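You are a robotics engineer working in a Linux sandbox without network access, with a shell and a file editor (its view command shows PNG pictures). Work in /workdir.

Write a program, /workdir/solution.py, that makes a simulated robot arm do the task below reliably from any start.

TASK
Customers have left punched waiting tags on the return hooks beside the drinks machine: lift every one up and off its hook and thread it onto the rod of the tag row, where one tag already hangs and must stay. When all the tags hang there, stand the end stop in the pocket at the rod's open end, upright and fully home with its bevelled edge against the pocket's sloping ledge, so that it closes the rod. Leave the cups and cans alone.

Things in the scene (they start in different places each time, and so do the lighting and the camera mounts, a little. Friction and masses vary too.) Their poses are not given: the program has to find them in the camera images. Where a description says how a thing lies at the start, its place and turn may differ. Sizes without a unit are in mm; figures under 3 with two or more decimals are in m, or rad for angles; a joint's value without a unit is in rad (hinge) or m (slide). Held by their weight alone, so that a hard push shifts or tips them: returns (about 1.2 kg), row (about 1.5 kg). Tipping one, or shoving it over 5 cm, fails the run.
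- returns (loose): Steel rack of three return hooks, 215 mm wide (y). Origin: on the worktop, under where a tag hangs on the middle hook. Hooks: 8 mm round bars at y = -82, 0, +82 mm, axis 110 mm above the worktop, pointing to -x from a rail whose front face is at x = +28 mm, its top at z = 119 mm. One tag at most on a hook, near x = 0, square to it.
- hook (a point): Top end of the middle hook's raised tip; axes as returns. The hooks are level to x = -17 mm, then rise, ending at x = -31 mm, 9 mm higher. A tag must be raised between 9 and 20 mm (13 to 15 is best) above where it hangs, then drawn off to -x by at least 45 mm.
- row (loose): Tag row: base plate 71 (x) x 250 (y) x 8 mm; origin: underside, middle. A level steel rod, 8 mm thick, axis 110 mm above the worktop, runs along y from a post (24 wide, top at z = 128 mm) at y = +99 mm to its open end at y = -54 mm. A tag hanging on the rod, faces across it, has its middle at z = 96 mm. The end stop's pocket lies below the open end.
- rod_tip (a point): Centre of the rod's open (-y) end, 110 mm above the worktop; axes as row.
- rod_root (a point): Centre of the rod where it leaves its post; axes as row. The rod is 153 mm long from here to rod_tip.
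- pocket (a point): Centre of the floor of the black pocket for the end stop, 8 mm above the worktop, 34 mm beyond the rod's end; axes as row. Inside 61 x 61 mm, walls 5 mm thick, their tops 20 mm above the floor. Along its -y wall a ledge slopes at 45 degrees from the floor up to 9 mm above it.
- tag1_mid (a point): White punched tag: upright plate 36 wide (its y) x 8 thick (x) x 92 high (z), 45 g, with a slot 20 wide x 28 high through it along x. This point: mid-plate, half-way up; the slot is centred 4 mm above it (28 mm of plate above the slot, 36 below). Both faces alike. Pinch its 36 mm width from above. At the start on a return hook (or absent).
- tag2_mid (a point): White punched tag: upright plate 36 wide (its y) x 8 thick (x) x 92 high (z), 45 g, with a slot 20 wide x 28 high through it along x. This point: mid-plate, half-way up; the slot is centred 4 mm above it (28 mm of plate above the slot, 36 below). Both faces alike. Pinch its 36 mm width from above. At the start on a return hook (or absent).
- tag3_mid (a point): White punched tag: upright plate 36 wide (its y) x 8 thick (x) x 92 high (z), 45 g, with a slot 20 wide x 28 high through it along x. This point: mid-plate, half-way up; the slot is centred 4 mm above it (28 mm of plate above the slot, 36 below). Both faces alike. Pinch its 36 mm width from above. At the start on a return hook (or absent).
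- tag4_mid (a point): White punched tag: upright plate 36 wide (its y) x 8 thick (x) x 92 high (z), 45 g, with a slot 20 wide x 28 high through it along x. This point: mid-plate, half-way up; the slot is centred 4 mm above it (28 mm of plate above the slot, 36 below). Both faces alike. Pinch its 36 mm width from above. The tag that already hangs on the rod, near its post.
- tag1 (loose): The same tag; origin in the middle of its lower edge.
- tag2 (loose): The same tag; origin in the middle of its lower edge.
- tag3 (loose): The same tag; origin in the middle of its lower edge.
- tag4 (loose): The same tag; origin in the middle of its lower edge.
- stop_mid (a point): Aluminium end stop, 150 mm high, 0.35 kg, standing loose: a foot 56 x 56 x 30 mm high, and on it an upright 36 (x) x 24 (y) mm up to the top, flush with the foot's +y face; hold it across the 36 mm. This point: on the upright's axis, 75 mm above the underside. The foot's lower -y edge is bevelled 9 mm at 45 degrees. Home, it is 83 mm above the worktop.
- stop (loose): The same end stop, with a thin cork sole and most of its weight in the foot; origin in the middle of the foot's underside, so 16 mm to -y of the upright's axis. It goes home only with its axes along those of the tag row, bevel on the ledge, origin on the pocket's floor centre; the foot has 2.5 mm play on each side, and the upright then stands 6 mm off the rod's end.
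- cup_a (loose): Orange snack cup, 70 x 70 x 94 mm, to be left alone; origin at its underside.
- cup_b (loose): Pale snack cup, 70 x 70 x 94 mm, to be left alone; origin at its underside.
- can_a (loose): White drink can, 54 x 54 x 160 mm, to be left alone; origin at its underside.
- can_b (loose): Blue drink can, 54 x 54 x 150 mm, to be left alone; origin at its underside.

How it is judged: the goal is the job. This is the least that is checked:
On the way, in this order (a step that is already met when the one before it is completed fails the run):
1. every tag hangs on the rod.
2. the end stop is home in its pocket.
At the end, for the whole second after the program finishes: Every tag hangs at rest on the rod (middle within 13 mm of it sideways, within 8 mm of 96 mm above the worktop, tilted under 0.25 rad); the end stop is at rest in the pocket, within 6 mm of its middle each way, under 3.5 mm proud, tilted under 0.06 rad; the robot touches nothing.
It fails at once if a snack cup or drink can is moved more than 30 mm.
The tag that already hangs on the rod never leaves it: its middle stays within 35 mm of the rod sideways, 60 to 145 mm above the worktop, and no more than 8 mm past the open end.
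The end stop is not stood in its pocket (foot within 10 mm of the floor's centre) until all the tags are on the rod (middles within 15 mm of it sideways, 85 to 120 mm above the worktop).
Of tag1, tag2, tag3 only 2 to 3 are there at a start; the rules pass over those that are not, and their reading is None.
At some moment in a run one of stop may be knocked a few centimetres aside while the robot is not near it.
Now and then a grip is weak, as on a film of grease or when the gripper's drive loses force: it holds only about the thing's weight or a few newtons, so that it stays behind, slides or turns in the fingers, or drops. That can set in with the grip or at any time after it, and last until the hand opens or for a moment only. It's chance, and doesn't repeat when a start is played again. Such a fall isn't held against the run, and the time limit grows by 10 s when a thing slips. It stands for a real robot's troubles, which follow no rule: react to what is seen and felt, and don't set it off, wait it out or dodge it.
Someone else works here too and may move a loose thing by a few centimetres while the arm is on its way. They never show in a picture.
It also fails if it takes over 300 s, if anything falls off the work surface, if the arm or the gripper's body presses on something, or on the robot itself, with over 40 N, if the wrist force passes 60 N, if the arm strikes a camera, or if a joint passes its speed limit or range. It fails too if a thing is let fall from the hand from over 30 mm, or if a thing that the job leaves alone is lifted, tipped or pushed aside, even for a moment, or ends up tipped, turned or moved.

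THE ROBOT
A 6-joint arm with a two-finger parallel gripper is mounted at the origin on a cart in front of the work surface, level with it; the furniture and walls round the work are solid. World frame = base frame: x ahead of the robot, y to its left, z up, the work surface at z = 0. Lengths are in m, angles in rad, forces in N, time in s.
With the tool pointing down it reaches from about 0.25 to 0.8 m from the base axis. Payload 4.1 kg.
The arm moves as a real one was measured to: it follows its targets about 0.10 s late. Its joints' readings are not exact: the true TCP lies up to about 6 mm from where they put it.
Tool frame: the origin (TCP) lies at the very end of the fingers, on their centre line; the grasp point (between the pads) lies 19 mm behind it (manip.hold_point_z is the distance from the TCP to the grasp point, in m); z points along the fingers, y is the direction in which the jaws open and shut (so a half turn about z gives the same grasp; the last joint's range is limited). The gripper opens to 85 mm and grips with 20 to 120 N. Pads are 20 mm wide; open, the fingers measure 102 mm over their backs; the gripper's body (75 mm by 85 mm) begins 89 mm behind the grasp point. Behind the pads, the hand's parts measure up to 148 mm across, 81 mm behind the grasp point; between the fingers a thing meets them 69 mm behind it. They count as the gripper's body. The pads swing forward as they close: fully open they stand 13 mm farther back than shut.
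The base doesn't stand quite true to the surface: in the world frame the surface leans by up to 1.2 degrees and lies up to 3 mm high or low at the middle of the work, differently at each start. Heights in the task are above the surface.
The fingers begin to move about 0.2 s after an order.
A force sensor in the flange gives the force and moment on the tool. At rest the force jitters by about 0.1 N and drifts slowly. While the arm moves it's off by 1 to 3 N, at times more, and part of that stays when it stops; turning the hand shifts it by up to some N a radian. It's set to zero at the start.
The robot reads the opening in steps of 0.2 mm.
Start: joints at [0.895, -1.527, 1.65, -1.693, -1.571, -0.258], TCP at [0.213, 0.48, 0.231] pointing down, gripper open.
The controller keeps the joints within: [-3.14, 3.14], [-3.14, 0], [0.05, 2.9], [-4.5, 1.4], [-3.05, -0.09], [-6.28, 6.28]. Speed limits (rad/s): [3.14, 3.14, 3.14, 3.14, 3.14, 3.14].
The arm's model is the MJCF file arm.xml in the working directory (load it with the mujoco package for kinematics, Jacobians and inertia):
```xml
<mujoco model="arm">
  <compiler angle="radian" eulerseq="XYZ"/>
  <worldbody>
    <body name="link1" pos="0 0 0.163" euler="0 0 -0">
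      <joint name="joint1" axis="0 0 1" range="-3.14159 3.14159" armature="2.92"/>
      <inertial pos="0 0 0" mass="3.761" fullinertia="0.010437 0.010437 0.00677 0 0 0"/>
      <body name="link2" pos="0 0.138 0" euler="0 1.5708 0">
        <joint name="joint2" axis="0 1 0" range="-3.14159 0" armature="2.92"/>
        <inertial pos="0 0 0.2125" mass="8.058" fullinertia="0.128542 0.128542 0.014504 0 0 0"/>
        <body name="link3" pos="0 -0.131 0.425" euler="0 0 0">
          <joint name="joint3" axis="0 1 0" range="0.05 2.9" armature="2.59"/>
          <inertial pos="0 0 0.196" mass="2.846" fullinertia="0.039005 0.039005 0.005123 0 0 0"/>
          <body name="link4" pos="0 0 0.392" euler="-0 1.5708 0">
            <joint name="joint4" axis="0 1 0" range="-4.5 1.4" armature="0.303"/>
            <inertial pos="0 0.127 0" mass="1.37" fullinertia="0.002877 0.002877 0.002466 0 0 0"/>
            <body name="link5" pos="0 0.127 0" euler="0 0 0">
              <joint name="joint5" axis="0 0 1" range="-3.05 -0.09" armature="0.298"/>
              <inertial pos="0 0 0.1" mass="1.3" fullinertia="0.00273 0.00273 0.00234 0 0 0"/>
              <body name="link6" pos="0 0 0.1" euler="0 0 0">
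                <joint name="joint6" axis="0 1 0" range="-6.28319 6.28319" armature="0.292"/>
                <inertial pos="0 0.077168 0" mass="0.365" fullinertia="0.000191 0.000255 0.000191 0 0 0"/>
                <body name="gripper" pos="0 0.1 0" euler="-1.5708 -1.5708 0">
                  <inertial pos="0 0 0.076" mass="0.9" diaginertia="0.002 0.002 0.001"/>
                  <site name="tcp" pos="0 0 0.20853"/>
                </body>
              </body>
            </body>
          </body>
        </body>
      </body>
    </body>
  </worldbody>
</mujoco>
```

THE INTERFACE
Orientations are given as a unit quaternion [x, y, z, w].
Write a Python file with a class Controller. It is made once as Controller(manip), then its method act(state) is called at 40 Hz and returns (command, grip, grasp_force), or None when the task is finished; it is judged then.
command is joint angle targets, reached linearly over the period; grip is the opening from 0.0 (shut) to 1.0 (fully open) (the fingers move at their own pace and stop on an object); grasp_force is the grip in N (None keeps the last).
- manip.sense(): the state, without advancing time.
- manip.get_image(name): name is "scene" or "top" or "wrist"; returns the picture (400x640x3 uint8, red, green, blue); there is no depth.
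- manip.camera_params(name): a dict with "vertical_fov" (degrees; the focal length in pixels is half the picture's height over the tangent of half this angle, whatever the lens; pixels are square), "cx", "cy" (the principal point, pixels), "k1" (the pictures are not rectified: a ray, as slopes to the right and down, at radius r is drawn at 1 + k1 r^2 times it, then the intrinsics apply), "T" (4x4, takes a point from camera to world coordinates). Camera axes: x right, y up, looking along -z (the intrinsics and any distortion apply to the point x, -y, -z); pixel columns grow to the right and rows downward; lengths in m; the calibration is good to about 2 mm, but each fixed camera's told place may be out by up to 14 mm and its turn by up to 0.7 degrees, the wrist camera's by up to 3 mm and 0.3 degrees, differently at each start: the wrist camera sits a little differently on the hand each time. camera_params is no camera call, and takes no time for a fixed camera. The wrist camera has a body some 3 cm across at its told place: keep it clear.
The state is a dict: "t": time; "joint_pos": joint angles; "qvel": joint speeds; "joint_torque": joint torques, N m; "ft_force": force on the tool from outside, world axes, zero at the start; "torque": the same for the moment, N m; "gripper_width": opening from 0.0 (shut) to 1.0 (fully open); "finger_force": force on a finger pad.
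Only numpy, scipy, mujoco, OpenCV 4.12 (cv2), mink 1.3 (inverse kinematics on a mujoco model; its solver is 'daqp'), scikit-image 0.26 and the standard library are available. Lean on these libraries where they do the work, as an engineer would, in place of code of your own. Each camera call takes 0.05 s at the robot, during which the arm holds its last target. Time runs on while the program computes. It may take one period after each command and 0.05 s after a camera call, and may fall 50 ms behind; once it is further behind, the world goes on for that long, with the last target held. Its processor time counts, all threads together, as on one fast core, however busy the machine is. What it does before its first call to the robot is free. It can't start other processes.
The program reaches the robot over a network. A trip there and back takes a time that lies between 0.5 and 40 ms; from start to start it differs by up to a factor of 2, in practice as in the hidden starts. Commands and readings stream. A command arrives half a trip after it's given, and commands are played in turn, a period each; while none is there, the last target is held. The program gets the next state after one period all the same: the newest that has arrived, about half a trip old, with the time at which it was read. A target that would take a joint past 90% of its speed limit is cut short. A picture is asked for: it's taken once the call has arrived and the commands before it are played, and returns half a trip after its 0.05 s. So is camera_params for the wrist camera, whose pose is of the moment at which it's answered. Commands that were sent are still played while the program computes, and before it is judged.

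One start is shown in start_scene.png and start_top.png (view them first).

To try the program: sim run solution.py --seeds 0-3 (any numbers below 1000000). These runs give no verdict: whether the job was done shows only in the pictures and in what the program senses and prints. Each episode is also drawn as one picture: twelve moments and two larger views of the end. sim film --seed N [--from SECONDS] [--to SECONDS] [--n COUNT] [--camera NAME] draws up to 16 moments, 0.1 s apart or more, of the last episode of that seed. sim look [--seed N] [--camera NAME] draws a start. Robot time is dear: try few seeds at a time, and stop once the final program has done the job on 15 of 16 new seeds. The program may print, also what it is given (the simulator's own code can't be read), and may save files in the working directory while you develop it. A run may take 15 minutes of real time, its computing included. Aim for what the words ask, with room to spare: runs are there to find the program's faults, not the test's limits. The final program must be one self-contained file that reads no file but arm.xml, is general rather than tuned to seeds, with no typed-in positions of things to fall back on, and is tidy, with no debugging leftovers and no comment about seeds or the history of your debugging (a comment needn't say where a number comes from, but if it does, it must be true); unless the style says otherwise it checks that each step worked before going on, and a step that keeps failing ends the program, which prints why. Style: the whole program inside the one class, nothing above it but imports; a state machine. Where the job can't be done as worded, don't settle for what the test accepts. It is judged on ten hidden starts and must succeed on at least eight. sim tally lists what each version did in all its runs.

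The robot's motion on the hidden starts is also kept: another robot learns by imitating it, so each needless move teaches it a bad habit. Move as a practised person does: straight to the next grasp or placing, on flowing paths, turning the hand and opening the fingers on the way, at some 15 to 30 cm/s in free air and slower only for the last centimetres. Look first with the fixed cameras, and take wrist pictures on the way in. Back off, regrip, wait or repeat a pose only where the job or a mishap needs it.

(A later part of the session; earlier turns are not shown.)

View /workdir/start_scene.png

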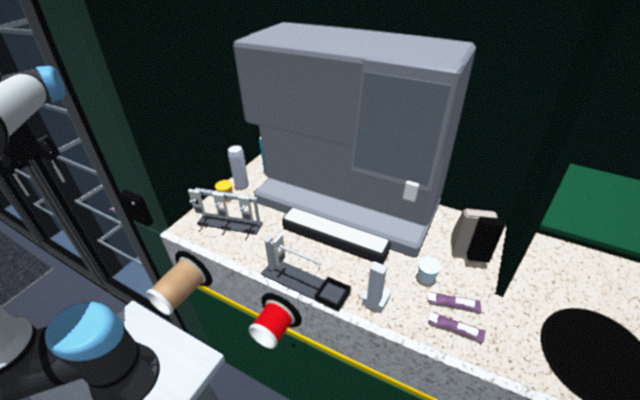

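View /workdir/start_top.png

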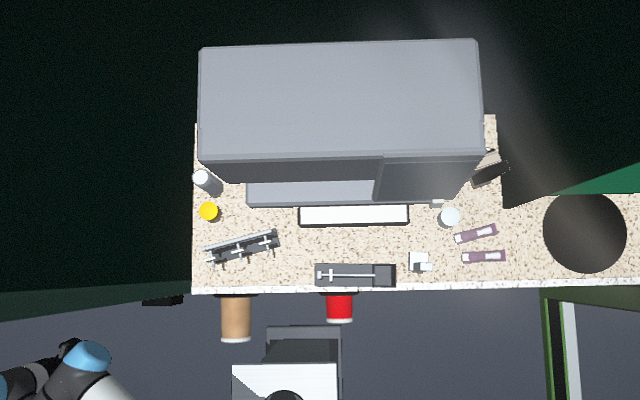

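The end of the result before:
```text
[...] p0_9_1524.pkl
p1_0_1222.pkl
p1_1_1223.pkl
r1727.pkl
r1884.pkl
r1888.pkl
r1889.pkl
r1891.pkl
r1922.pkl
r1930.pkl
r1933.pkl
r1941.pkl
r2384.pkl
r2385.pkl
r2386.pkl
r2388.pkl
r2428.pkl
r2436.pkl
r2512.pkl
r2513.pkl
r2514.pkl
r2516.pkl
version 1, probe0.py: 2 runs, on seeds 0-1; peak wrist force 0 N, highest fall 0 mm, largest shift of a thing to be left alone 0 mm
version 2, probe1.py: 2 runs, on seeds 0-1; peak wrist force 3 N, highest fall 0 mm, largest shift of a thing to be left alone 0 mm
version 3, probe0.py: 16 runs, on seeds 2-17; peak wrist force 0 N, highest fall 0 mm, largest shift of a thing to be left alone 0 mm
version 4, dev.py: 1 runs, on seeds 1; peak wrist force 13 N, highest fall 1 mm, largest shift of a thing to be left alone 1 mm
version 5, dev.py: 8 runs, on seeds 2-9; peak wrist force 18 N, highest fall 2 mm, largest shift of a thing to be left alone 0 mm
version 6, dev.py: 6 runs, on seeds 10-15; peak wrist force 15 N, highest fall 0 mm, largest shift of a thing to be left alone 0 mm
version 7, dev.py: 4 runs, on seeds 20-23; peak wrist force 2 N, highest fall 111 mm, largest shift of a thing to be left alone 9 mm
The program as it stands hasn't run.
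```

```bash
cd /workdir && cat -n solution.py | sed -n 268,275p; cat -n solution.py | sed -n 516,790p
```

```bash
cd /workdir && cat -n solution.py | sed -n 790,1023p
```

```text
   268	
   269	    def seat_stop(self):
   270	        """Line the foot up with the pocket and lower it, creeping past the rim and onto the floor."""
   271	        yield from self.wait(0.075)
   272	        view = self.wrist_view()
   273	        if not (self.track("row", view, close=True) and self.check_hold(view)):
   274	            return self.retry("the foot and the pocket cannot be made out", self.seat_stop)
   275	        sole = self.held_in("row")[2, 3] - self.POCKET[2]
   516	    def has_room(self, hand):
   517	        """Whether the hand, narrowly open, clears the furniture and the other things at a pose and on the way to it."""
   518	        fixtures = [geom for name in self.poses if name not in (self.subject, *self.HAND_PARTS) for geom in self.geoms[name]]
   519	        for back in (0.0, 0.04, 0.10):
   520	            pose = hand @ self.frame((0, 0, -back))
   521	            corners = np.array(list(itertools.product((-0.04, 0.1), (-0.065, 0.065), (-0.11, -0.33)))) @ pose[:3, :3].T + pose[:3, 3]
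   522	            if corners[:, 0].max() > self.MACHINE_FRONT + 0.02 or corners[:, 1].max() > self.WALL_CLEAR + 0.06 or pose[0, 3] > self.MACHINE_FRONT - 0.03:
   523	                return False
   524	            self.pose_hand(pose, self.NARROW_OPENING)
   525	            self.update_scene()
   526	            for part, other in itertools.product((geom for name in self.HAND_PARTS for geom in self.geoms[name]), fixtures):
   527	                if mujoco.mj_geomDistance(self.scene, self.scene_data, part, other, 0.01, None) < 0.0015:
   528	                    return False
   529	        return True
   530	
   531	    # ---------------------------------------------------------------- motion
   532	
   533	    @staticmethod
   534	    def frame(position=(0, 0, 0), yaw=0.0, pitch=0.0, roll=0.0):
   535	        pose = np.eye(4)
   536	        pose[:3, :3] = Rotation.from_euler("ZYX", [yaw, pitch, roll]).as_matrix()
   537	        pose[:3, 3] = position
   538	        return pose
   539	
   540	    def pose_of(self, coordinates):
   541	        return self.frame(coordinates[:3], *coordinates[3:])
   542	
   543	    @staticmethod
   544	    def coordinates(pose):
   545	        """Position, yaw, pitch and roll of a hand pose, the yaw within the last joint's range."""
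   546	        yaw, pitch, roll = Rotation.from_matrix(pose[:3, :3]).as_euler("ZYX")
   547	        return np.r_[pose[:3, 3], (yaw + 1.25) % (2 * np.pi) - 1.25, pitch, roll % (2 * np.pi)]
   548	
   549	    def hand(self, joints=None):
   550	        self.arm_data.qpos[:] = self.state["joint_pos"] if joints is None else joints
   551	        mujoco.mj_kinematics(self.arm.model, self.arm_data)
   552	        pose, tcp = np.eye(4), self.arm_data.site("tcp")
   553	        pose[:3, :3], pose[:3, 3] = tcp.xmat.reshape(3, 3), tcp.xpos
   554	        return pose
   555	
   556	    def width(self):
   557	        return self.state["gripper_width"] * self.FULL_OPENING
   558	
   559	    def push(self):
   560	        return self.force - self.force_zero
   561	
   562	    def move(self, pose, speed):
   563	        """Begin a straight stroke to a pose. Strokes add up, so one begun early rounds the corner."""
   564	        target = self.coordinates(pose)
   565	        change, self.goal = target - self.goal, target
   566	        length = max(np.linalg.norm(change[:3]), 0.16 * np.linalg.norm(change[3:]))
   567	        ramp = max(min(np.pi / 2 * speed / self.ACCELERATION, np.sqrt(np.pi / 2 * length / self.ACCELERATION)), 0.075)
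   568	        self.strokes.append({"change": change, "ramp": ramp, "span": max(length / speed, ramp), "time": 0.0})
   569	
   570	    def halt(self):
   571	        self.goal, self.strokes = self.coordinates(self.hand()), []
   572	
   573	    def brake(self):
   574	        """Cut the strokes short so that the hand slows smoothly to rest."""
   575	        for stroke in self.strokes:
   576	            span = np.clip(stroke["time"], self.PERIOD, stroke["span"])
   577	            self.goal = self.goal - stroke["change"] * (1 - span / stroke["span"])
   578	            stroke.update(change=stroke["change"] * span / stroke["span"], span=span)
   579	
   580	    def time_left(self):
   581	        return max((stroke["span"] + stroke["ramp"] - stroke["time"] for stroke in self.strokes), default=0.0)
   582	
   583	    def joint_targets(self):
   584	        """Advance the strokes by one period and solve for the joints."""
   585	        command = self.goal.copy()
   586	        for stroke in self.strokes:
   587	            stroke["time"] += self.PERIOD
   588	            times = np.maximum([stroke["time"], stroke["time"] - stroke["span"]], 0) / stroke["ramp"]
   589	            covered = stroke["ramp"] * np.where(times < 1, times / 2 - np.sin(np.pi * times) / (2 * np.pi), times - 0.5)
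   590	            command -= stroke["change"] * (1 - (covered[0] - covered[1]) / stroke["span"])
   591	        self.strokes = [stroke for stroke in self.strokes if stroke["time"] < stroke["span"] + stroke["ramp"]]
   592	        self.tcp_task.set_target(mink.SE3.from_matrix(self.pose_of(command)))
   593	        for _ in range(2):
   594	            self.arm.integrate_inplace(mink.solve_ik(self.arm, [self.tcp_task], 1.0, "daqp", damping=1e-8), 1.0)
   595	        return self.arm.q.copy()
   596	
   597	    def wait(self, seconds):
   598	        for _ in range(round(seconds / self.PERIOD)):
   599	            yield
   600	
   601	    def travel(self, lead=0.0):
   602	        """Wait until the strokes under way are `lead` seconds from their end."""
   603	        while self.time_left() > lead:
   604	            yield
   605	
   606	    def go(self, pose, speed=FAST, lead=0.0):
   607	        self.move(pose, speed)
   608	        yield from self.travel(lead)
   609	
   610	    def carry(self, pose, speed=FAST, lead=0.0):
   611	        """Bring the held thing to a pose."""
   612	        yield from self.go(pose @ np.linalg.inv(self.in_hand), speed, lead)
   613	
   614	    def rise(self, height, lead=0.0):
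   615	        """Go straight up until the fingertips are at least this high over the worktop."""
   616	        pose = self.pose_of(self.goal)
   617	        pose[2, 3] = max(pose[2, 3], self.worktop_height(pose) + height)
   618	        yield from self.go(pose, lead=lead)
   619	
   620	    def touch(self, pose, speed, force):
   621	        """Move towards a pose; stop and return true on meeting an upward force."""
   622	        self.move(pose, speed)
   623	        while self.time_left() > 0.03:
   624	            yield
   625	            if self.push()[2] > force:
   626	                self.halt()
   627	                return True
   628	        return False
   629	
   630	    def take_hold(self):
   631	        """Close on the subject; true if the fingers stop at its width."""
   632	        self.guard(None)
   633	        self.opening, widths = 0.0, []
   634	        while len(widths) < 60:
   635	            yield
   636	            widths.append(self.width())
   637	            if len(widths) > 3 and widths[0] - widths[-1] > 0.004 and widths[-3] - widths[-1] < 0.0005:
   638	                break
   639	        if abs(widths[-1] - self.WIDTH) > 0.004:
   640	            return False
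   641	        self.held, self.in_hand = self.subject, np.linalg.inv(self.pose_of(self.goal)) @ self.poses[self.subject]
   642	        self.riders["returns"] = [tag for tag in self.riders["returns"] if tag != self.held]
   643	        return True
   644	
   645	    def open_fingers(self):
   646	        if self.held:
   647	            self.poses[self.held] = self.pose_of(self.goal) @ self.in_hand
   648	        self.held, self.opening = None, self.OPENING
   649	        self.guard(None)
   650	        for _ in range(60):
   651	            yield
   652	            if self.width() > self.OPENING - 0.007:
   653	                break
   654	
   655	    # ---------------------------------------------------------------- finding things
   656	
   657	    def find_layout(self, top):
   658	        """Find the row, the rack, the stop unless it is in the hand, and whatever else stands on the worktop.
   659	
   660	        Each time this fails it tries more places, and searches farther round them.
   661	        """
   662	        effort, self.layout_is_rough = 1 + sum(count for reason, count in self.setbacks.items() if "not all found" in reason), True
   663	        plates = self.islands(self.plan_view(top), (0.064, 0.225), np.arange(-1.3, 1.31, 0.1), 0.4, 2 + 2 * effort)
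   664	        scores = [self.locate([name], top, [plate @ self.frame((-middle, 0, 0)) for plate in plates], (0.016 * effort, 0.032 * effort, 0),
   665	                              0.05 * np.arange(-1 - effort, 2 + effort), 0.004, self.ON_PLAN, tries=4)
   666	                  for name, middle in (("row", 0.0), ("returns", 0.021))]
   667	        if self.held != "stop":
   668	            feet = self.islands(self.plan_view(top, ("row", "returns")), (0.06, 0.06), (0, np.pi / 4), 0.0, 4 * effort)
   669	            scores.append(self.locate(["stop"], top, feet, (0.024, 0.024, 0), np.arange(0, 2 * np.pi, np.pi / 8), 0.004, self.ON_PLAN, tries=5))
   670	        ground, _, warmth = self.plan_view(top, ("row", "returns", "stop"))
   671	        warmth = cv2.blur(warmth, (5, 5))
   672	        self.clutter = ground[((warmth < -0.45) | (warmth > 1.2)) & (ground[..., 0] > self.WORKTOP_FRONT + 0.045)]
   673	        return min(scores) > self.GOOD_FIT
   674	
   675	    def first_tag(self, views):
   676	        """Hang a tag on the rod and on every hook in the model, and choose the first one to fetch.
   677	
   678	        At most one hook is empty, so the middle one has a tag if the left one looks the least likely to.
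   679	        """
   680	        self.poses.update({tag: self.on_hook(tag) for tag in self.HOOKS}, **{"hanging tag": self.on_rod(0.074)})
   681	        self.riders = {"row": ["hanging tag"], "returns": list(self.HOOKS)}
   682	        rack, scores = self.poses["returns"], np.zeros(len(self.HOOKS))
   683	        for view in views:
   684	            self.locate(["returns"], view, [rack], (0.04, 0.04, 0), [0], 0.004, self.STANDING, tries=1)
   685	            scores += [self.locate([tag], view, [self.on_hook(tag)], (0.008, 0, 0), [0], 0.002, self.HANGING) for tag in self.HOOKS]
   686	        self.poses.update({tag: self.on_hook(tag) for tag in self.HOOKS})
   687	        self.shift(["returns"], rack)
   688	        return "middle tag" if scores.argmin() == 0 and scores[0] < 0.85 else "left tag"
   689	
   690	    def check_hooks(self, view):
   691	        """Measure the tag on each hook that is in sight, and strike off the hooks that are empty."""
   692	        for tag in self.HOOKS:
   693	            if tag in self.threaded:
   694	                continue
   695	            known, self.poses[tag] = self.poses.get(tag), self.on_hook(tag)
   696	            if tag == self.subject or len(self.outline([tag], view)[0]) > 50:
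   697	                present = self.locate([tag], view, [self.on_hook(tag)], (0.016, 0.004, 0), [0], 0.002, self.HANGING) > self.FAIR_FIT
   698	                self.riders["returns"] = [other for other in self.riders["returns"] if other != tag] + [tag] * int(present)
   699	            elif known is not None:
   700	                self.poses[tag] = known
   701	            if tag not in self.riders["returns"]:
   702	                del self.poses[tag]
   703	
   704	    def hangs_on_rod(self, view, along, reach):
   705	        """Whether the subject hangs on the rod within `reach` of a place; if so it counts as threaded."""
   706	        tag, last = self.subject, self.poses[self.subject]
   707	        starts = [self.on_rod(along + shift) for shift in np.arange(-reach, reach + 0.001, 0.012)]
   708	        if self.locate([tag], view, starts, (0.006, 0.004, 0), [0], 0.002, self.HANGING) > self.FAIR_FIT:
   709	            across, along, height = (np.linalg.inv(self.poses["row"]) @ self.poses[tag])[:3, 3]
   710	            if abs(across) < 0.009 and along > self.ROD_TIP and abs(height - self.HANG) < 0.006:
   711	                self.threaded.append(tag)
   712	                self.riders["row"].append(tag)
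   713	                return True
   714	        self.poses[tag] = last
   715	        return False
   716	
   717	    def locate_fallen(self, view, last):
   718	        """Search round where a tag fell for it standing, lying or leaning either way up."""
   719	        starts = []
   720	        for pitch, dx, dy in itertools.product(np.radians((0, 45, 68, 90, 112, 135)), *[(-0.07, 0, 0.07)] * 2):
   721	            height = self.worktop_height(last) + 0.003 + 0.046 * abs(np.cos(pitch)) + 0.004 * np.sin(pitch)
   722	            starts += [self.frame((last[0, 3] + dx, last[1, 3] + dy, height), yaw, -pitch)
   723	                       for yaw in np.arange(0, 2 * np.pi if pitch else np.pi, np.pi / 12)]
   724	        return self.locate([self.subject], view, starts, (0.035, 0.035, 0), [0], 0.005, self.LOOSE, tries=24, level=True) > self.GOOD_FIT
   725	
   726	    def track(self, name, view, close=False):
   727	        """Find a standing thing near where it was last seen, or else farther off; false if it is not there."""
   728	        last = self.poses[name]
   729	        if close and self.locate([name], view, [last], (0.006, 0.045, 0), [0], 0.003, self.SETTLED) > self.GOOD_FIT:
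   730	            return True
   731	        turn, all_round = (0.12, 26) if name == "stop" else (0.04, 10)
   732	        for reach, turns in ((0.048, 1), (0.09, all_round)):
   733	            if self.locate([name], view, [last], (reach, reach, 0), turn * np.arange(-turns, turns + 1), 0.004, self.STANDING, tries=3) > self.GOOD_FIT:
   734	                return True
   735	        self.shift([name], last)
   736	        return False
   737	
   738	    def check_hold(self, view):
   739	        """Measure how the held thing sits in the fingers, in case it slid or turned; false if it cannot be made out."""
   740	        name, hand = self.held, view["hand"]
   741	        freedom = self.STOP_IN_HAND if name == "stop" else self.TAG_IN_HAND
   742	        reach = (0, 0.004, 0.006) if name == "stop" else (0.004, 0, 0.006)
   743	        score, pose = self.fit([name], view, freedom), self.poses[name]
   744	        for turns, enough in (([0], 1.0), (np.arange(-0.6, 0.61, 0.08), 0.47)):
   745	            if score < enough:
   746	                starts = [hand @ self.frame((0, 0, slide - 0.015), pitch=turn) @ self.frame((0, 0, 0.015)) @ self.in_hand
   747	                          for slide in (-0.012, 0, 0.012, 0.024) for turn in turns]
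   748	                found = self.locate([name], view, starts, reach, [0], 0.0015, freedom, tries=3)
   749	                if found > score + 0.02:
   750	                    score, pose = found, self.poses[name]
   751	        if score > self.FAIR_FIT:
   752	            self.in_hand = np.linalg.inv(hand) @ pose
   753	        self.poses[name] = hand @ self.in_hand
   754	        return score > self.FAIR_FIT
   755	
   756	    def calibrate_mount(self, view):
   757	        """Shift the wrist camera on the hand so that the fingers appear where they are."""
   758	        modelled = self.poses["left finger"]
   759	        if self.fit(["left finger", "right finger"], view, (0.002, 0.002, 0.002, 1e-4, 1e-4, 1e-4), spans=(8, 4, 3)) > self.GOOD_FIT:
   760	            self.mount[:3, 3] -= (np.linalg.inv(modelled) @ self.poses["left finger"])[:3, 3]
   761	
   762	    # ---------------------------------------------------------------- pictures
   763	
   764	    def fixed_view(self, name):
   765	        return self.make_view(self.manip.get_image(name), self.cameras[name], self.cameras[name]["T"])
   766	
   767	    def wrist_view(self):
   768	        """A wrist picture, with the model's hand posed as it was when the picture was taken."""
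   769	        before = self.manip.sense()
   770	        image = self.manip.get_image("wrist")
   771	        after = self.state = self.manip.sense()
   772	        joints = CubicHermiteSpline(*([before[key], after[key]] for key in ("t", "joint_pos", "qvel")))
   773	        hand = self.hand(joints(max(after["t"] - self.EXPOSURE, before["t"])))
   774	        self.pose_hand(hand, self.width())
   775	        if self.held:
   776	            self.poses[self.held] = hand @ self.in_hand
   777	        return {**self.make_view(image, self.cameras["wrist"], hand @ self.mount), "hand": hand}
   778	
   779	    def make_view(self, image, camera, pose):
   780	        """A picture with its camera, and its log brightness and warmth; shadows hardly change the warmth."""
   781	        image = image.astype(np.float32)
   782	        logs = np.log(cv2.GaussianBlur(image, (0, 0), 0.7) + 15)
   783	        tones = cv2.transform(logs, np.array([[1 / 3, 1 / 3, 1 / 3], [2, -1, -1]]) / self.TONE_SCALE[:, None])
   784	        focal = image.shape[0] / 2 / np.tan(np.radians(camera["vertical_fov"]) / 2)
   785	        return {"image": image, "tones": tones, "gradients": {}, "pose": pose, "focal": focal,
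   786	                "centre": (camera["cx"], camera["cy"]), "k1": camera["k1"]}
   787	
   788	    @staticmethod
   789	    def project(view, points):
   790	        x, y, z = np.moveaxis((points - view["pose"][:3, 3]) @ view["pose"][:3, :3], -1, 0)
```

```text
   790	        x, y, z = np.moveaxis((points - view["pose"][:3, 3]) @ view["pose"][:3, :3], -1, 0)
   791	        depth = np.maximum(-z, 0.01)
   792	        right, down = x / depth, -y / depth
   793	        scale = view["focal"] * (1 + view["k1"] * np.minimum(right * right + down * down, 3.0))
   794	        return np.stack([view["centre"][0] + scale * right, view["centre"][1] + scale * down], -1)
   795	
   796	    @staticmethod
   797	    def sample(layer, pixels):
   798	        return cv2.remap(layer, pixels.astype(np.float32), None, cv2.INTER_LINEAR, borderMode=cv2.BORDER_REPLICATE)
   799	
   800	    # ---------------------------------------------------------------- shapes and outline fitting
   801	
   802	    @classmethod
   803	    def shapes(cls):
   804	        """Each thing as rounded boxes and bars, in mm; sizes not given with the task were measured in pictures."""
   805	        def box(x, y, z, material, radius=0):
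   806	            low, high = np.sort([x, y, z]).T / 1000
   807	            return (low + high) / 2, (high - low) / 2, np.eye(3), radius / 1000, material, False
   808	
   809	        def bar(start, end, radius):
   810	            start, end = np.array([start, end]) / 1000
   811	            axes = Rotation.align_vectors([end - start], [[0, 0, 1]])[0].as_matrix()
   812	            half = radius / 1000 + np.array([0, 0, np.linalg.norm(end - start) / 2])
   813	            return (start + end) / 2, half, axes, radius / 1000, "steel", True
   814	
   815	        tag = [box((-4, 4), (-18, 18), (18, 46), "white", 1.75), box((-4, 4), (-18, 18), (-46, -10), "white", 1.75),
   816	               box((-4, 4), (-18, -10), (-12, 20), "white", 1.75), box((-4, 4), (10, 18), (-12, 20), "white", 1.75),
   817	               box((-4.1, 4.1), (-13, 13), (-42, -18), "label")]
   818	        shapes = dict.fromkeys([*cls.HOOKS, "hanging tag"], tag)
   819	        shapes["returns"] = [box((-9, 51), (-107.5, 107.5), (0, 5), "plate"), box((28, 40), (-106, 106), (103, 119), "steel", 2.5),
   820	                             *(bar((34, y, 8), (34, y, 105), 6) for y in (-100, 100)),
   821	                             *(bar((-17, y, 110), (x, y, z), 4) for y in (-82, 0, 82) for x, z in ((28, 110), (-27, 119)))]
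   822	        shapes["row"] = [box((-35.5, 35.5), (-125, 125), (0, 8), "plate"), box((-12, 12), (99, 112), (0, 128), "steel", 3),
   823	                         bar((0, 99, 110), (0, -50, 110), 4), box((-30.5, 30.5), (-118.5, -109.5), (8, 8.5), "black"),
   824	                         *(box(x, (-123.5, -52.5), (8, 28), "black", 1) for x in ((-35.5, -30.5), (30.5, 35.5))),
   825	                         *(box((-35.5, 35.5), y, (8, 28), "black", 1) for y in ((-123.5, -118.5), (-57.5, -52.5)))]
   826	        shapes["stop"] = [box((-28, 28), (-28, 28), (9, 30), "steel"), box((-28, 28), (-19, 28), (0, 9), "steel"),
   827	                          box((-18, 18), (4, 28), (25, 150), "steel", 3)]
   828	        for name, side in (("left finger", -1), ("right finger", 1)):
   829	            shapes[name] = [box((-10, 10), (0, 1.5 * side), (-61.5, -1.5), "black"),
   830	                            box((-10, 10), (1.5 * side, 7 * side), (-45, -1.5), "finger"),
   831	                            box((-10, 10), (1.5 * side, 17 * side), (-70, -45), "linkage"),
   832	                            box((-19, 19), (4 * side, 28 * side), (-90, -68), "linkage"),
   833	                            box((-19, 19), (-2 * side, 50 * side), (-110, -82), "linkage")]
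   834	        shapes["palm"] = [box((-38, 38), (-43, 43), (-210, -108), "linkage"), box((38, 100), (-37, 0), (-210, -170), "linkage")]
   835	        return shapes
   836	
   837	    def build_scene(self):
   838	        """A MuJoCo model of the shapes for casting rays, and points spread along the shapes' edges."""
   839	        spec, tones, self.edges, self.geoms = mujoco.MjSpec(), [], {}, {}
   840	        for name, parts in self.shapes().items():
   841	            body, samples = spec.worldbody.add_body(name=name, mocap=True), []
   842	            for centre, half, axes, radius, material, is_bar in parts:
   843	                core = half - radius
   844	                body.add_geom(type=mujoco.mjtGeom.mjGEOM_CAPSULE if is_bar else mujoco.mjtGeom.mjGEOM_BOX,
   845	                              size=[radius, core[2], 0] if is_bar else half, pos=centre,
   846	                              quat=Rotation.from_matrix(axes).as_quat(scalar_first=True))
   847	                for i, sign_a, sign_b in itertools.product(range(3), (-1, 1), (-1, 1)):
   848	                    a, b = (i + 1) % 3, (i + 2) % 3
   849	                    along, face_a, face_b = axes[:, i], sign_a * axes[:, a], sign_b * axes[:, b]
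   850	                    count = int(2 * core[i] / (0.005 if core[i] > 0.04 else 0.003)) + 1
   851	                    for part in (2 * np.arange(count) + 1) / count - 1:
   852	                        point = centre + part * core[i] * along + core[a] * face_a + core[b] * face_b
   853	                        samples.append([*point, *along, *face_a, *face_b, radius, is_bar, len(tones)])
   854	                tones.append(self.TONES[material])
   855	            self.edges[name], self.geoms[name] = np.array(samples), range(len(tones) - len(parts), len(tones))
   856	        self.geom_tones = np.array([*tones, self.TONES["worktop"]])
   857	        self.scene = spec.compile()
   858	        self.scene_data = mujoco.MjData(self.scene)
   859	
   860	    def pose_hand(self, hand, width):
   861	        """Put the model's hand at a pose; its fingers swing back on their links as they open."""
   862	        drawn_back = 0.057 * (0.995 - np.sqrt(1 - (width / 0.114 - 0.1) ** 2))
   863	        self.poses["palm"] = hand
   864	        for name, side in (("left finger", -1), ("right finger", 1)):
   865	            self.poses[name] = hand @ self.frame((0, side * width / 2, -drawn_back))
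   866	
   867	    def shift(self, names, pose):
   868	        """Put the first named thing at a pose; the others, and the tags that hang on it, go along."""
   869	        change = pose @ np.linalg.inv(self.poses.setdefault(names[0], pose))
   870	        for name in names[1:] + self.riders.get(names[0], []):
   871	            self.poses[name] = change @ self.poses[name]
   872	        self.poses[names[0]] = pose
   873	
   874	    def update_scene(self):
   875	        """Pose the MuJoCo model; things without a pose are parked far overhead."""
   876	        data = self.scene_data
   877	        data.mocap_pos[:] = 0, 0, 50
   878	        for name, pose in self.poses.items():
   879	            index = self.scene.body(name).mocapid[0]
   880	            data.mocap_pos[index] = pose[:3, 3]
   881	            mujoco.mju_mat2Quat(data.mocap_quat[index], pose[:3, :3].ravel())
   882	        mujoco.mj_kinematics(self.scene, data)
   883	        mujoco.mj_comPos(self.scene, data)
   884	
   885	    def cast(self, eye, targets):
   886	        """What the model shows from an eye towards each target: the geom (-1 for none), its distance and its tone."""
   887	        self.update_scene()
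   888	        rays, shape = self.unit(targets - eye).ravel(), targets.shape[:-1]
   889	        geom, distance, facing = np.zeros(len(rays) // 3, np.int32), np.zeros(len(rays) // 3), np.zeros(len(rays))
   890	        if len(rays):
   891	            unseen = self.scene.body("palm").id
   892	            mujoco.mj_multiRay(self.scene, self.scene_data, eye.copy(), rays, None, True, unseen, geom, distance, facing, len(geom), 10.0)
   893	        tone = self.geom_tones[geom]
   894	        tone[:, 0] -= 0.6 * (geom >= 0) * (1 - np.clip(facing[2::3], 0, 1))
   895	        return geom.reshape(shape), distance.reshape(shape), tone.reshape(*shape, 2)
   896	
   897	    @staticmethod
   898	    def unit(vectors):
   899	        return vectors / (np.linalg.norm(vectors, axis=-1, keepdims=True) + 1e-12)
   900	
   901	    def outline(self, names, view):
   902	        """Visible edge points of things, with each edge's normal in the picture and the change of tone across it."""
   903	        core, along, face_a, face_b = np.concatenate([
   904	            self.edges[name][:, :12].reshape(-1, 4, 3) @ self.poses[name][:3, :3].T + np.outer([1, 0, 0, 0], self.poses[name][:3, 3])
   905	            for name in names]).transpose(1, 0, 2)
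   906	        radius, is_bar, geom = np.concatenate([self.edges[name][:, 12:] for name in names]).T
   907	        eye = view["pose"][:3, 3]
   908	        sight = self.unit(eye - core)
   909	        a, b = (face_a * sight).sum(1), (face_b * sight).sum(1)
   910	        crease = (np.minimum(a, b) > 0.12 * (radius > 0)) & (is_bar == 0)
   911	        outward = np.where(crease[:, None], face_a + face_b, abs(b)[:, None] * face_a + abs(a)[:, None] * face_b)
   912	        points = core + radius[:, None] * self.unit(outward)
   913	        pixels = self.project(view, points)
   914	        keep = (crease | (a * b < 0)) & ((pixels > 4) & (pixels < np.subtract(view["image"].shape[1::-1], 5))).all(1)
   915	        points, pixels, along, sight, geom, rounding = (v[keep] for v in (points, pixels, along, sight, geom, radius * (1 - is_bar)))
   916	        depth = np.linalg.norm(points - eye, axis=1)
   917	        aside = (0.42 * rounding + depth / view["focal"])[:, None] * self.unit(np.cross(along, sight))
   918	        hit, distance, tone = self.cast(eye, np.array([points + aside, points - aside]))
   919	        contrast = (tone[0] - tone[1]) / self.TONE_SCALE
   920	        hidden = ((hit >= 0) & (hit != geom) & (distance < depth - 0.006)).any(0)
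   921	        keep = (hit == geom).any(0) & ~hidden & (np.linalg.norm(contrast, axis=1) > 0.6)
   922	        normal = self.unit((self.project(view, points + 0.001 * along) - pixels)[:, ::-1] * [1, -1])
   923	        normal *= np.sign((normal * (self.project(view, points + aside) - pixels)).sum(1))[:, None]
   924	        return points[keep], normal[keep], self.unit(contrast[keep])
   925	
   926	    @staticmethod
   927	    def edge_weight(slope):
   928	        """From 0 for no step of tone, or one the wrong way round, to 1 for a strong one."""
   929	        power = np.maximum(slope, 0) ** 2
   930	        return power / (power + 0.16)
   931	
   932	    def find_edges(self, view, pixels, normal, contrast, span):
   933	        """Offsets and weights of the edges within `span` pixels along each normal."""
   934	        steps = np.arange(-span - 2, span + 3)
   935	        line = pixels[:, None] + steps[:, None] * normal[:, None]
   936	        beside = normal[:, None, ::-1] * [1, -1]
   937	        tones, colour = (sum(self.sample(view[layer], line + k * beside) for k in (-1, 0, 1)) / 3 for layer in ("tones", "image"))
   938	        profile = np.einsum("nsc,nc->ns", tones, contrast)
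   939	        slope = profile[:, 2:] - profile[:, :-2]
   940	        peak = (slope[:, 1:-1] > slope[:, :-2]) & (slope[:, 1:-1] >= slope[:, 2:])
   941	        # The fraction of a pixel comes from the plain colours, as logarithms draw an edge to its dark side.
   942	        jump = colour[:, 4:] - colour[:, :-4]
   943	        sag = 1.5 * (colour[:, 4:] + colour[:, :-4]) - colour[:, 1:-3] - colour[:, 2:-2] - colour[:, 3:-1]
   944	        fraction = np.clip((sag * jump).sum(-1) / ((jump ** 2).sum(-1) + 20), -1, 1)
   945	        return steps[2:-2] + fraction, peak * self.edge_weight(slope[:, 1:-1])
   946	
   947	    def fit(self, names, view, freedom, spans=(6, 3)):
   948	        """Move things onto the edges near their outline; returns the share of the outline that the picture bears out."""
   949	        prior, stiffness = self.poses[names[0]], np.power(freedom, -2.0)
   950	        for span in spans:
   951	            points, normal, contrast = self.outline(names, view)
   952	            if len(points) < 12:
   953	                return 0.0
   954	            pose, pixels = self.poses[names[0]], self.project(view, points)
   955	            offset, weight = self.find_edges(view, pixels, normal, contrast, span)
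   956	            axes = pose[:3, :3].T[:, None]
   957	            motions = np.concatenate([np.broadcast_to(axes, (3, *points.shape)), np.cross(axes, points - pose[:3, 3])])
   958	            jacobian = ((self.project(view, points + 1e-5 * motions) - pixels) * normal).sum(-1).T / 1e-5
   959	            drift = (mink.SE3.from_matrix(prior).inverse() @ mink.SE3.from_matrix(pose)).log()
   960	            step, rows = np.zeros(6), np.arange(len(points))
   961	            for width in np.geomspace(span / 2, 0.9, 9):
   962	                support = weight * np.exp(-0.5 * ((offset - (jacobian @ step)[:, None]) / width) ** 2)
   963	                best = support.argmax(1)
   964	                weighted = jacobian.T * support[rows, best] / (1.5 * max(width, 1.0)) ** 2
   965	                step = np.linalg.solve(weighted @ jacobian + np.diag(stiffness), weighted @ offset[rows, best] - stiffness * drift)
   966	            self.shift(names, pose @ mink.SE3.exp(step).as_matrix())
   967	        return support[rows, best].sum() / max(len(points), 40)
   968	
   969	    def search(self, names, view, start, reach, step, level):
   970	        """The score and pose of the best shift of an outline on a grid, along the thing's axes or else the world's."""
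   971	        self.shift(names, start)
   972	        points, normal, contrast = (v[::1 + len(v) // 130] for v in self.outline(names, view))
   973	        if len(points) < 12:
   974	            return 0.0, start
   975	        blur = max(round(step * view["focal"] / np.linalg.norm(view["pose"][:3, 3] - start[:3, 3])) / 2, 0.6)
   976	        if blur not in view["gradients"]:
   977	            smooth = cv2.GaussianBlur(view["tones"], (0, 0), blur) * (max(blur, 1) / 4)
   978	            view["gradients"][blur] = cv2.merge([cv2.Sobel(smooth, -1, 1, 0), cv2.Sobel(smooth, -1, 0, 1)])
   979	        grid = np.meshgrid(*(step * np.arange(-round(r / step), round(r / step) + 1) for r in reach))
   980	        shifts = np.stack(grid, -1).reshape(-1, 3) @ (np.eye(3) if level else start[:3, :3].T)
   981	        gradient = self.sample(view["gradients"][blur], self.project(view, points + shifts[:, None]))
   982	        expected = (normal[:, :, None] * contrast[:, None]).reshape(-1, 4).astype(np.float32)
   983	        scores = self.edge_weight(np.einsum("snc,nc->sn", gradient, expected)).sum(1) / max(len(points), 40)
   984	        return scores.max(), self.frame(shifts[scores.argmax()]) @ start
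   985	
   986	    def locate(self, names, view, starts, reach, turns, step, freedom, tries=1, level=False):
   987	        """Search round each start at each turn, fit the likeliest finds and keep the best; returns its score."""
   988	        found = [self.search(names, view, start @ self.frame(yaw=turn), reach, step, level) for start in starts for turn in turns]
   989	        fitted = []
   990	        for _, pose in sorted(found, key=lambda find: -find[0])[:tries]:
   991	            self.shift(names, pose)
   992	            fitted.append((self.fit(names, view, freedom), self.poses[names[0]]))
   993	        score, pose = max(fitted, key=lambda find: find[0])
   994	        self.shift(names, pose)
   995	        return score
   996	
   997	    def plan_view(self, top, known=()):
   998	        """The top picture on a level grid: the grid, and its brightness and warmth against the bare worktop's.
   999	
  1000	        The known things are painted out as bare worktop.
  1001	        """
  1002	        x, y = np.meshgrid(np.arange(self.WORKTOP_FRONT - 0.02, self.MACHINE_FRONT + 0.06, self.CELL), np.arange(-0.7, 0.3, self.CELL), indexing="ij")
  1003	        ground = np.dstack([x, y, np.full_like(x, 0.01)])
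  1004	        tones = self.sample(top["tones"], self.project(top, ground))
  1005	        tones -= np.percentile(tones, 60, axis=(0, 1))
  1006	        if known:
  1007	            covered = np.isin(self.cast(top["pose"][:3, 3], ground)[0], [geom for name in known for geom in self.geoms[name]])
  1008	            tones[cv2.dilate(covered.astype(np.uint8), np.ones((5, 5))) > 0] = 0
  1009	        return ground, *cv2.split(tones)
  1010	
  1011	    def islands(self, plan, size, yaws, darkness, count):
  1012	        """The poses at which a rectangle, greyer and by `darkness` darker, best stands out from bare worktop."""
  1013	        ground, light, warmth = plan
  1014	        layer = np.clip(warmth, -1.5, 0.2) + darkness * np.clip(light, -1.5, 0)
  1015	        bare = (warmth > -0.7).astype(np.float32)
  1016	        u, v = np.meshgrid(*[np.arange(-28, 29) * self.CELL] * 2, indexing="ij")
  1017	        scores = []
  1018	        for yaw in yaws:
  1019	            beyond = np.maximum(abs(u * np.cos(yaw) + v * np.sin(yaw)) - size[0] / 2, abs(v * np.cos(yaw) - u * np.sin(yaw)) - size[1] / 2)
  1020	            core, ring = (mask / mask.sum() for mask in (beyond < 0, (beyond > 0.004) & (beyond < 0.02)))
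  1021	            scores.append(cv2.filter2D(layer, -1, ring - core, borderType=cv2.BORDER_REPLICATE) * cv2.filter2D(bare, -1, ring))
  1022	        peaks = peak_local_max(np.max(scores, 0), min_distance=int(size[1] / self.CELL / 3), num_peaks=count, exclude_border=False)
  1023	        return [self.frame((*ground[i, j, :2], 0), yaws[np.argmax([score[i, j] for score in scores])]) for i, j in peaks]
```

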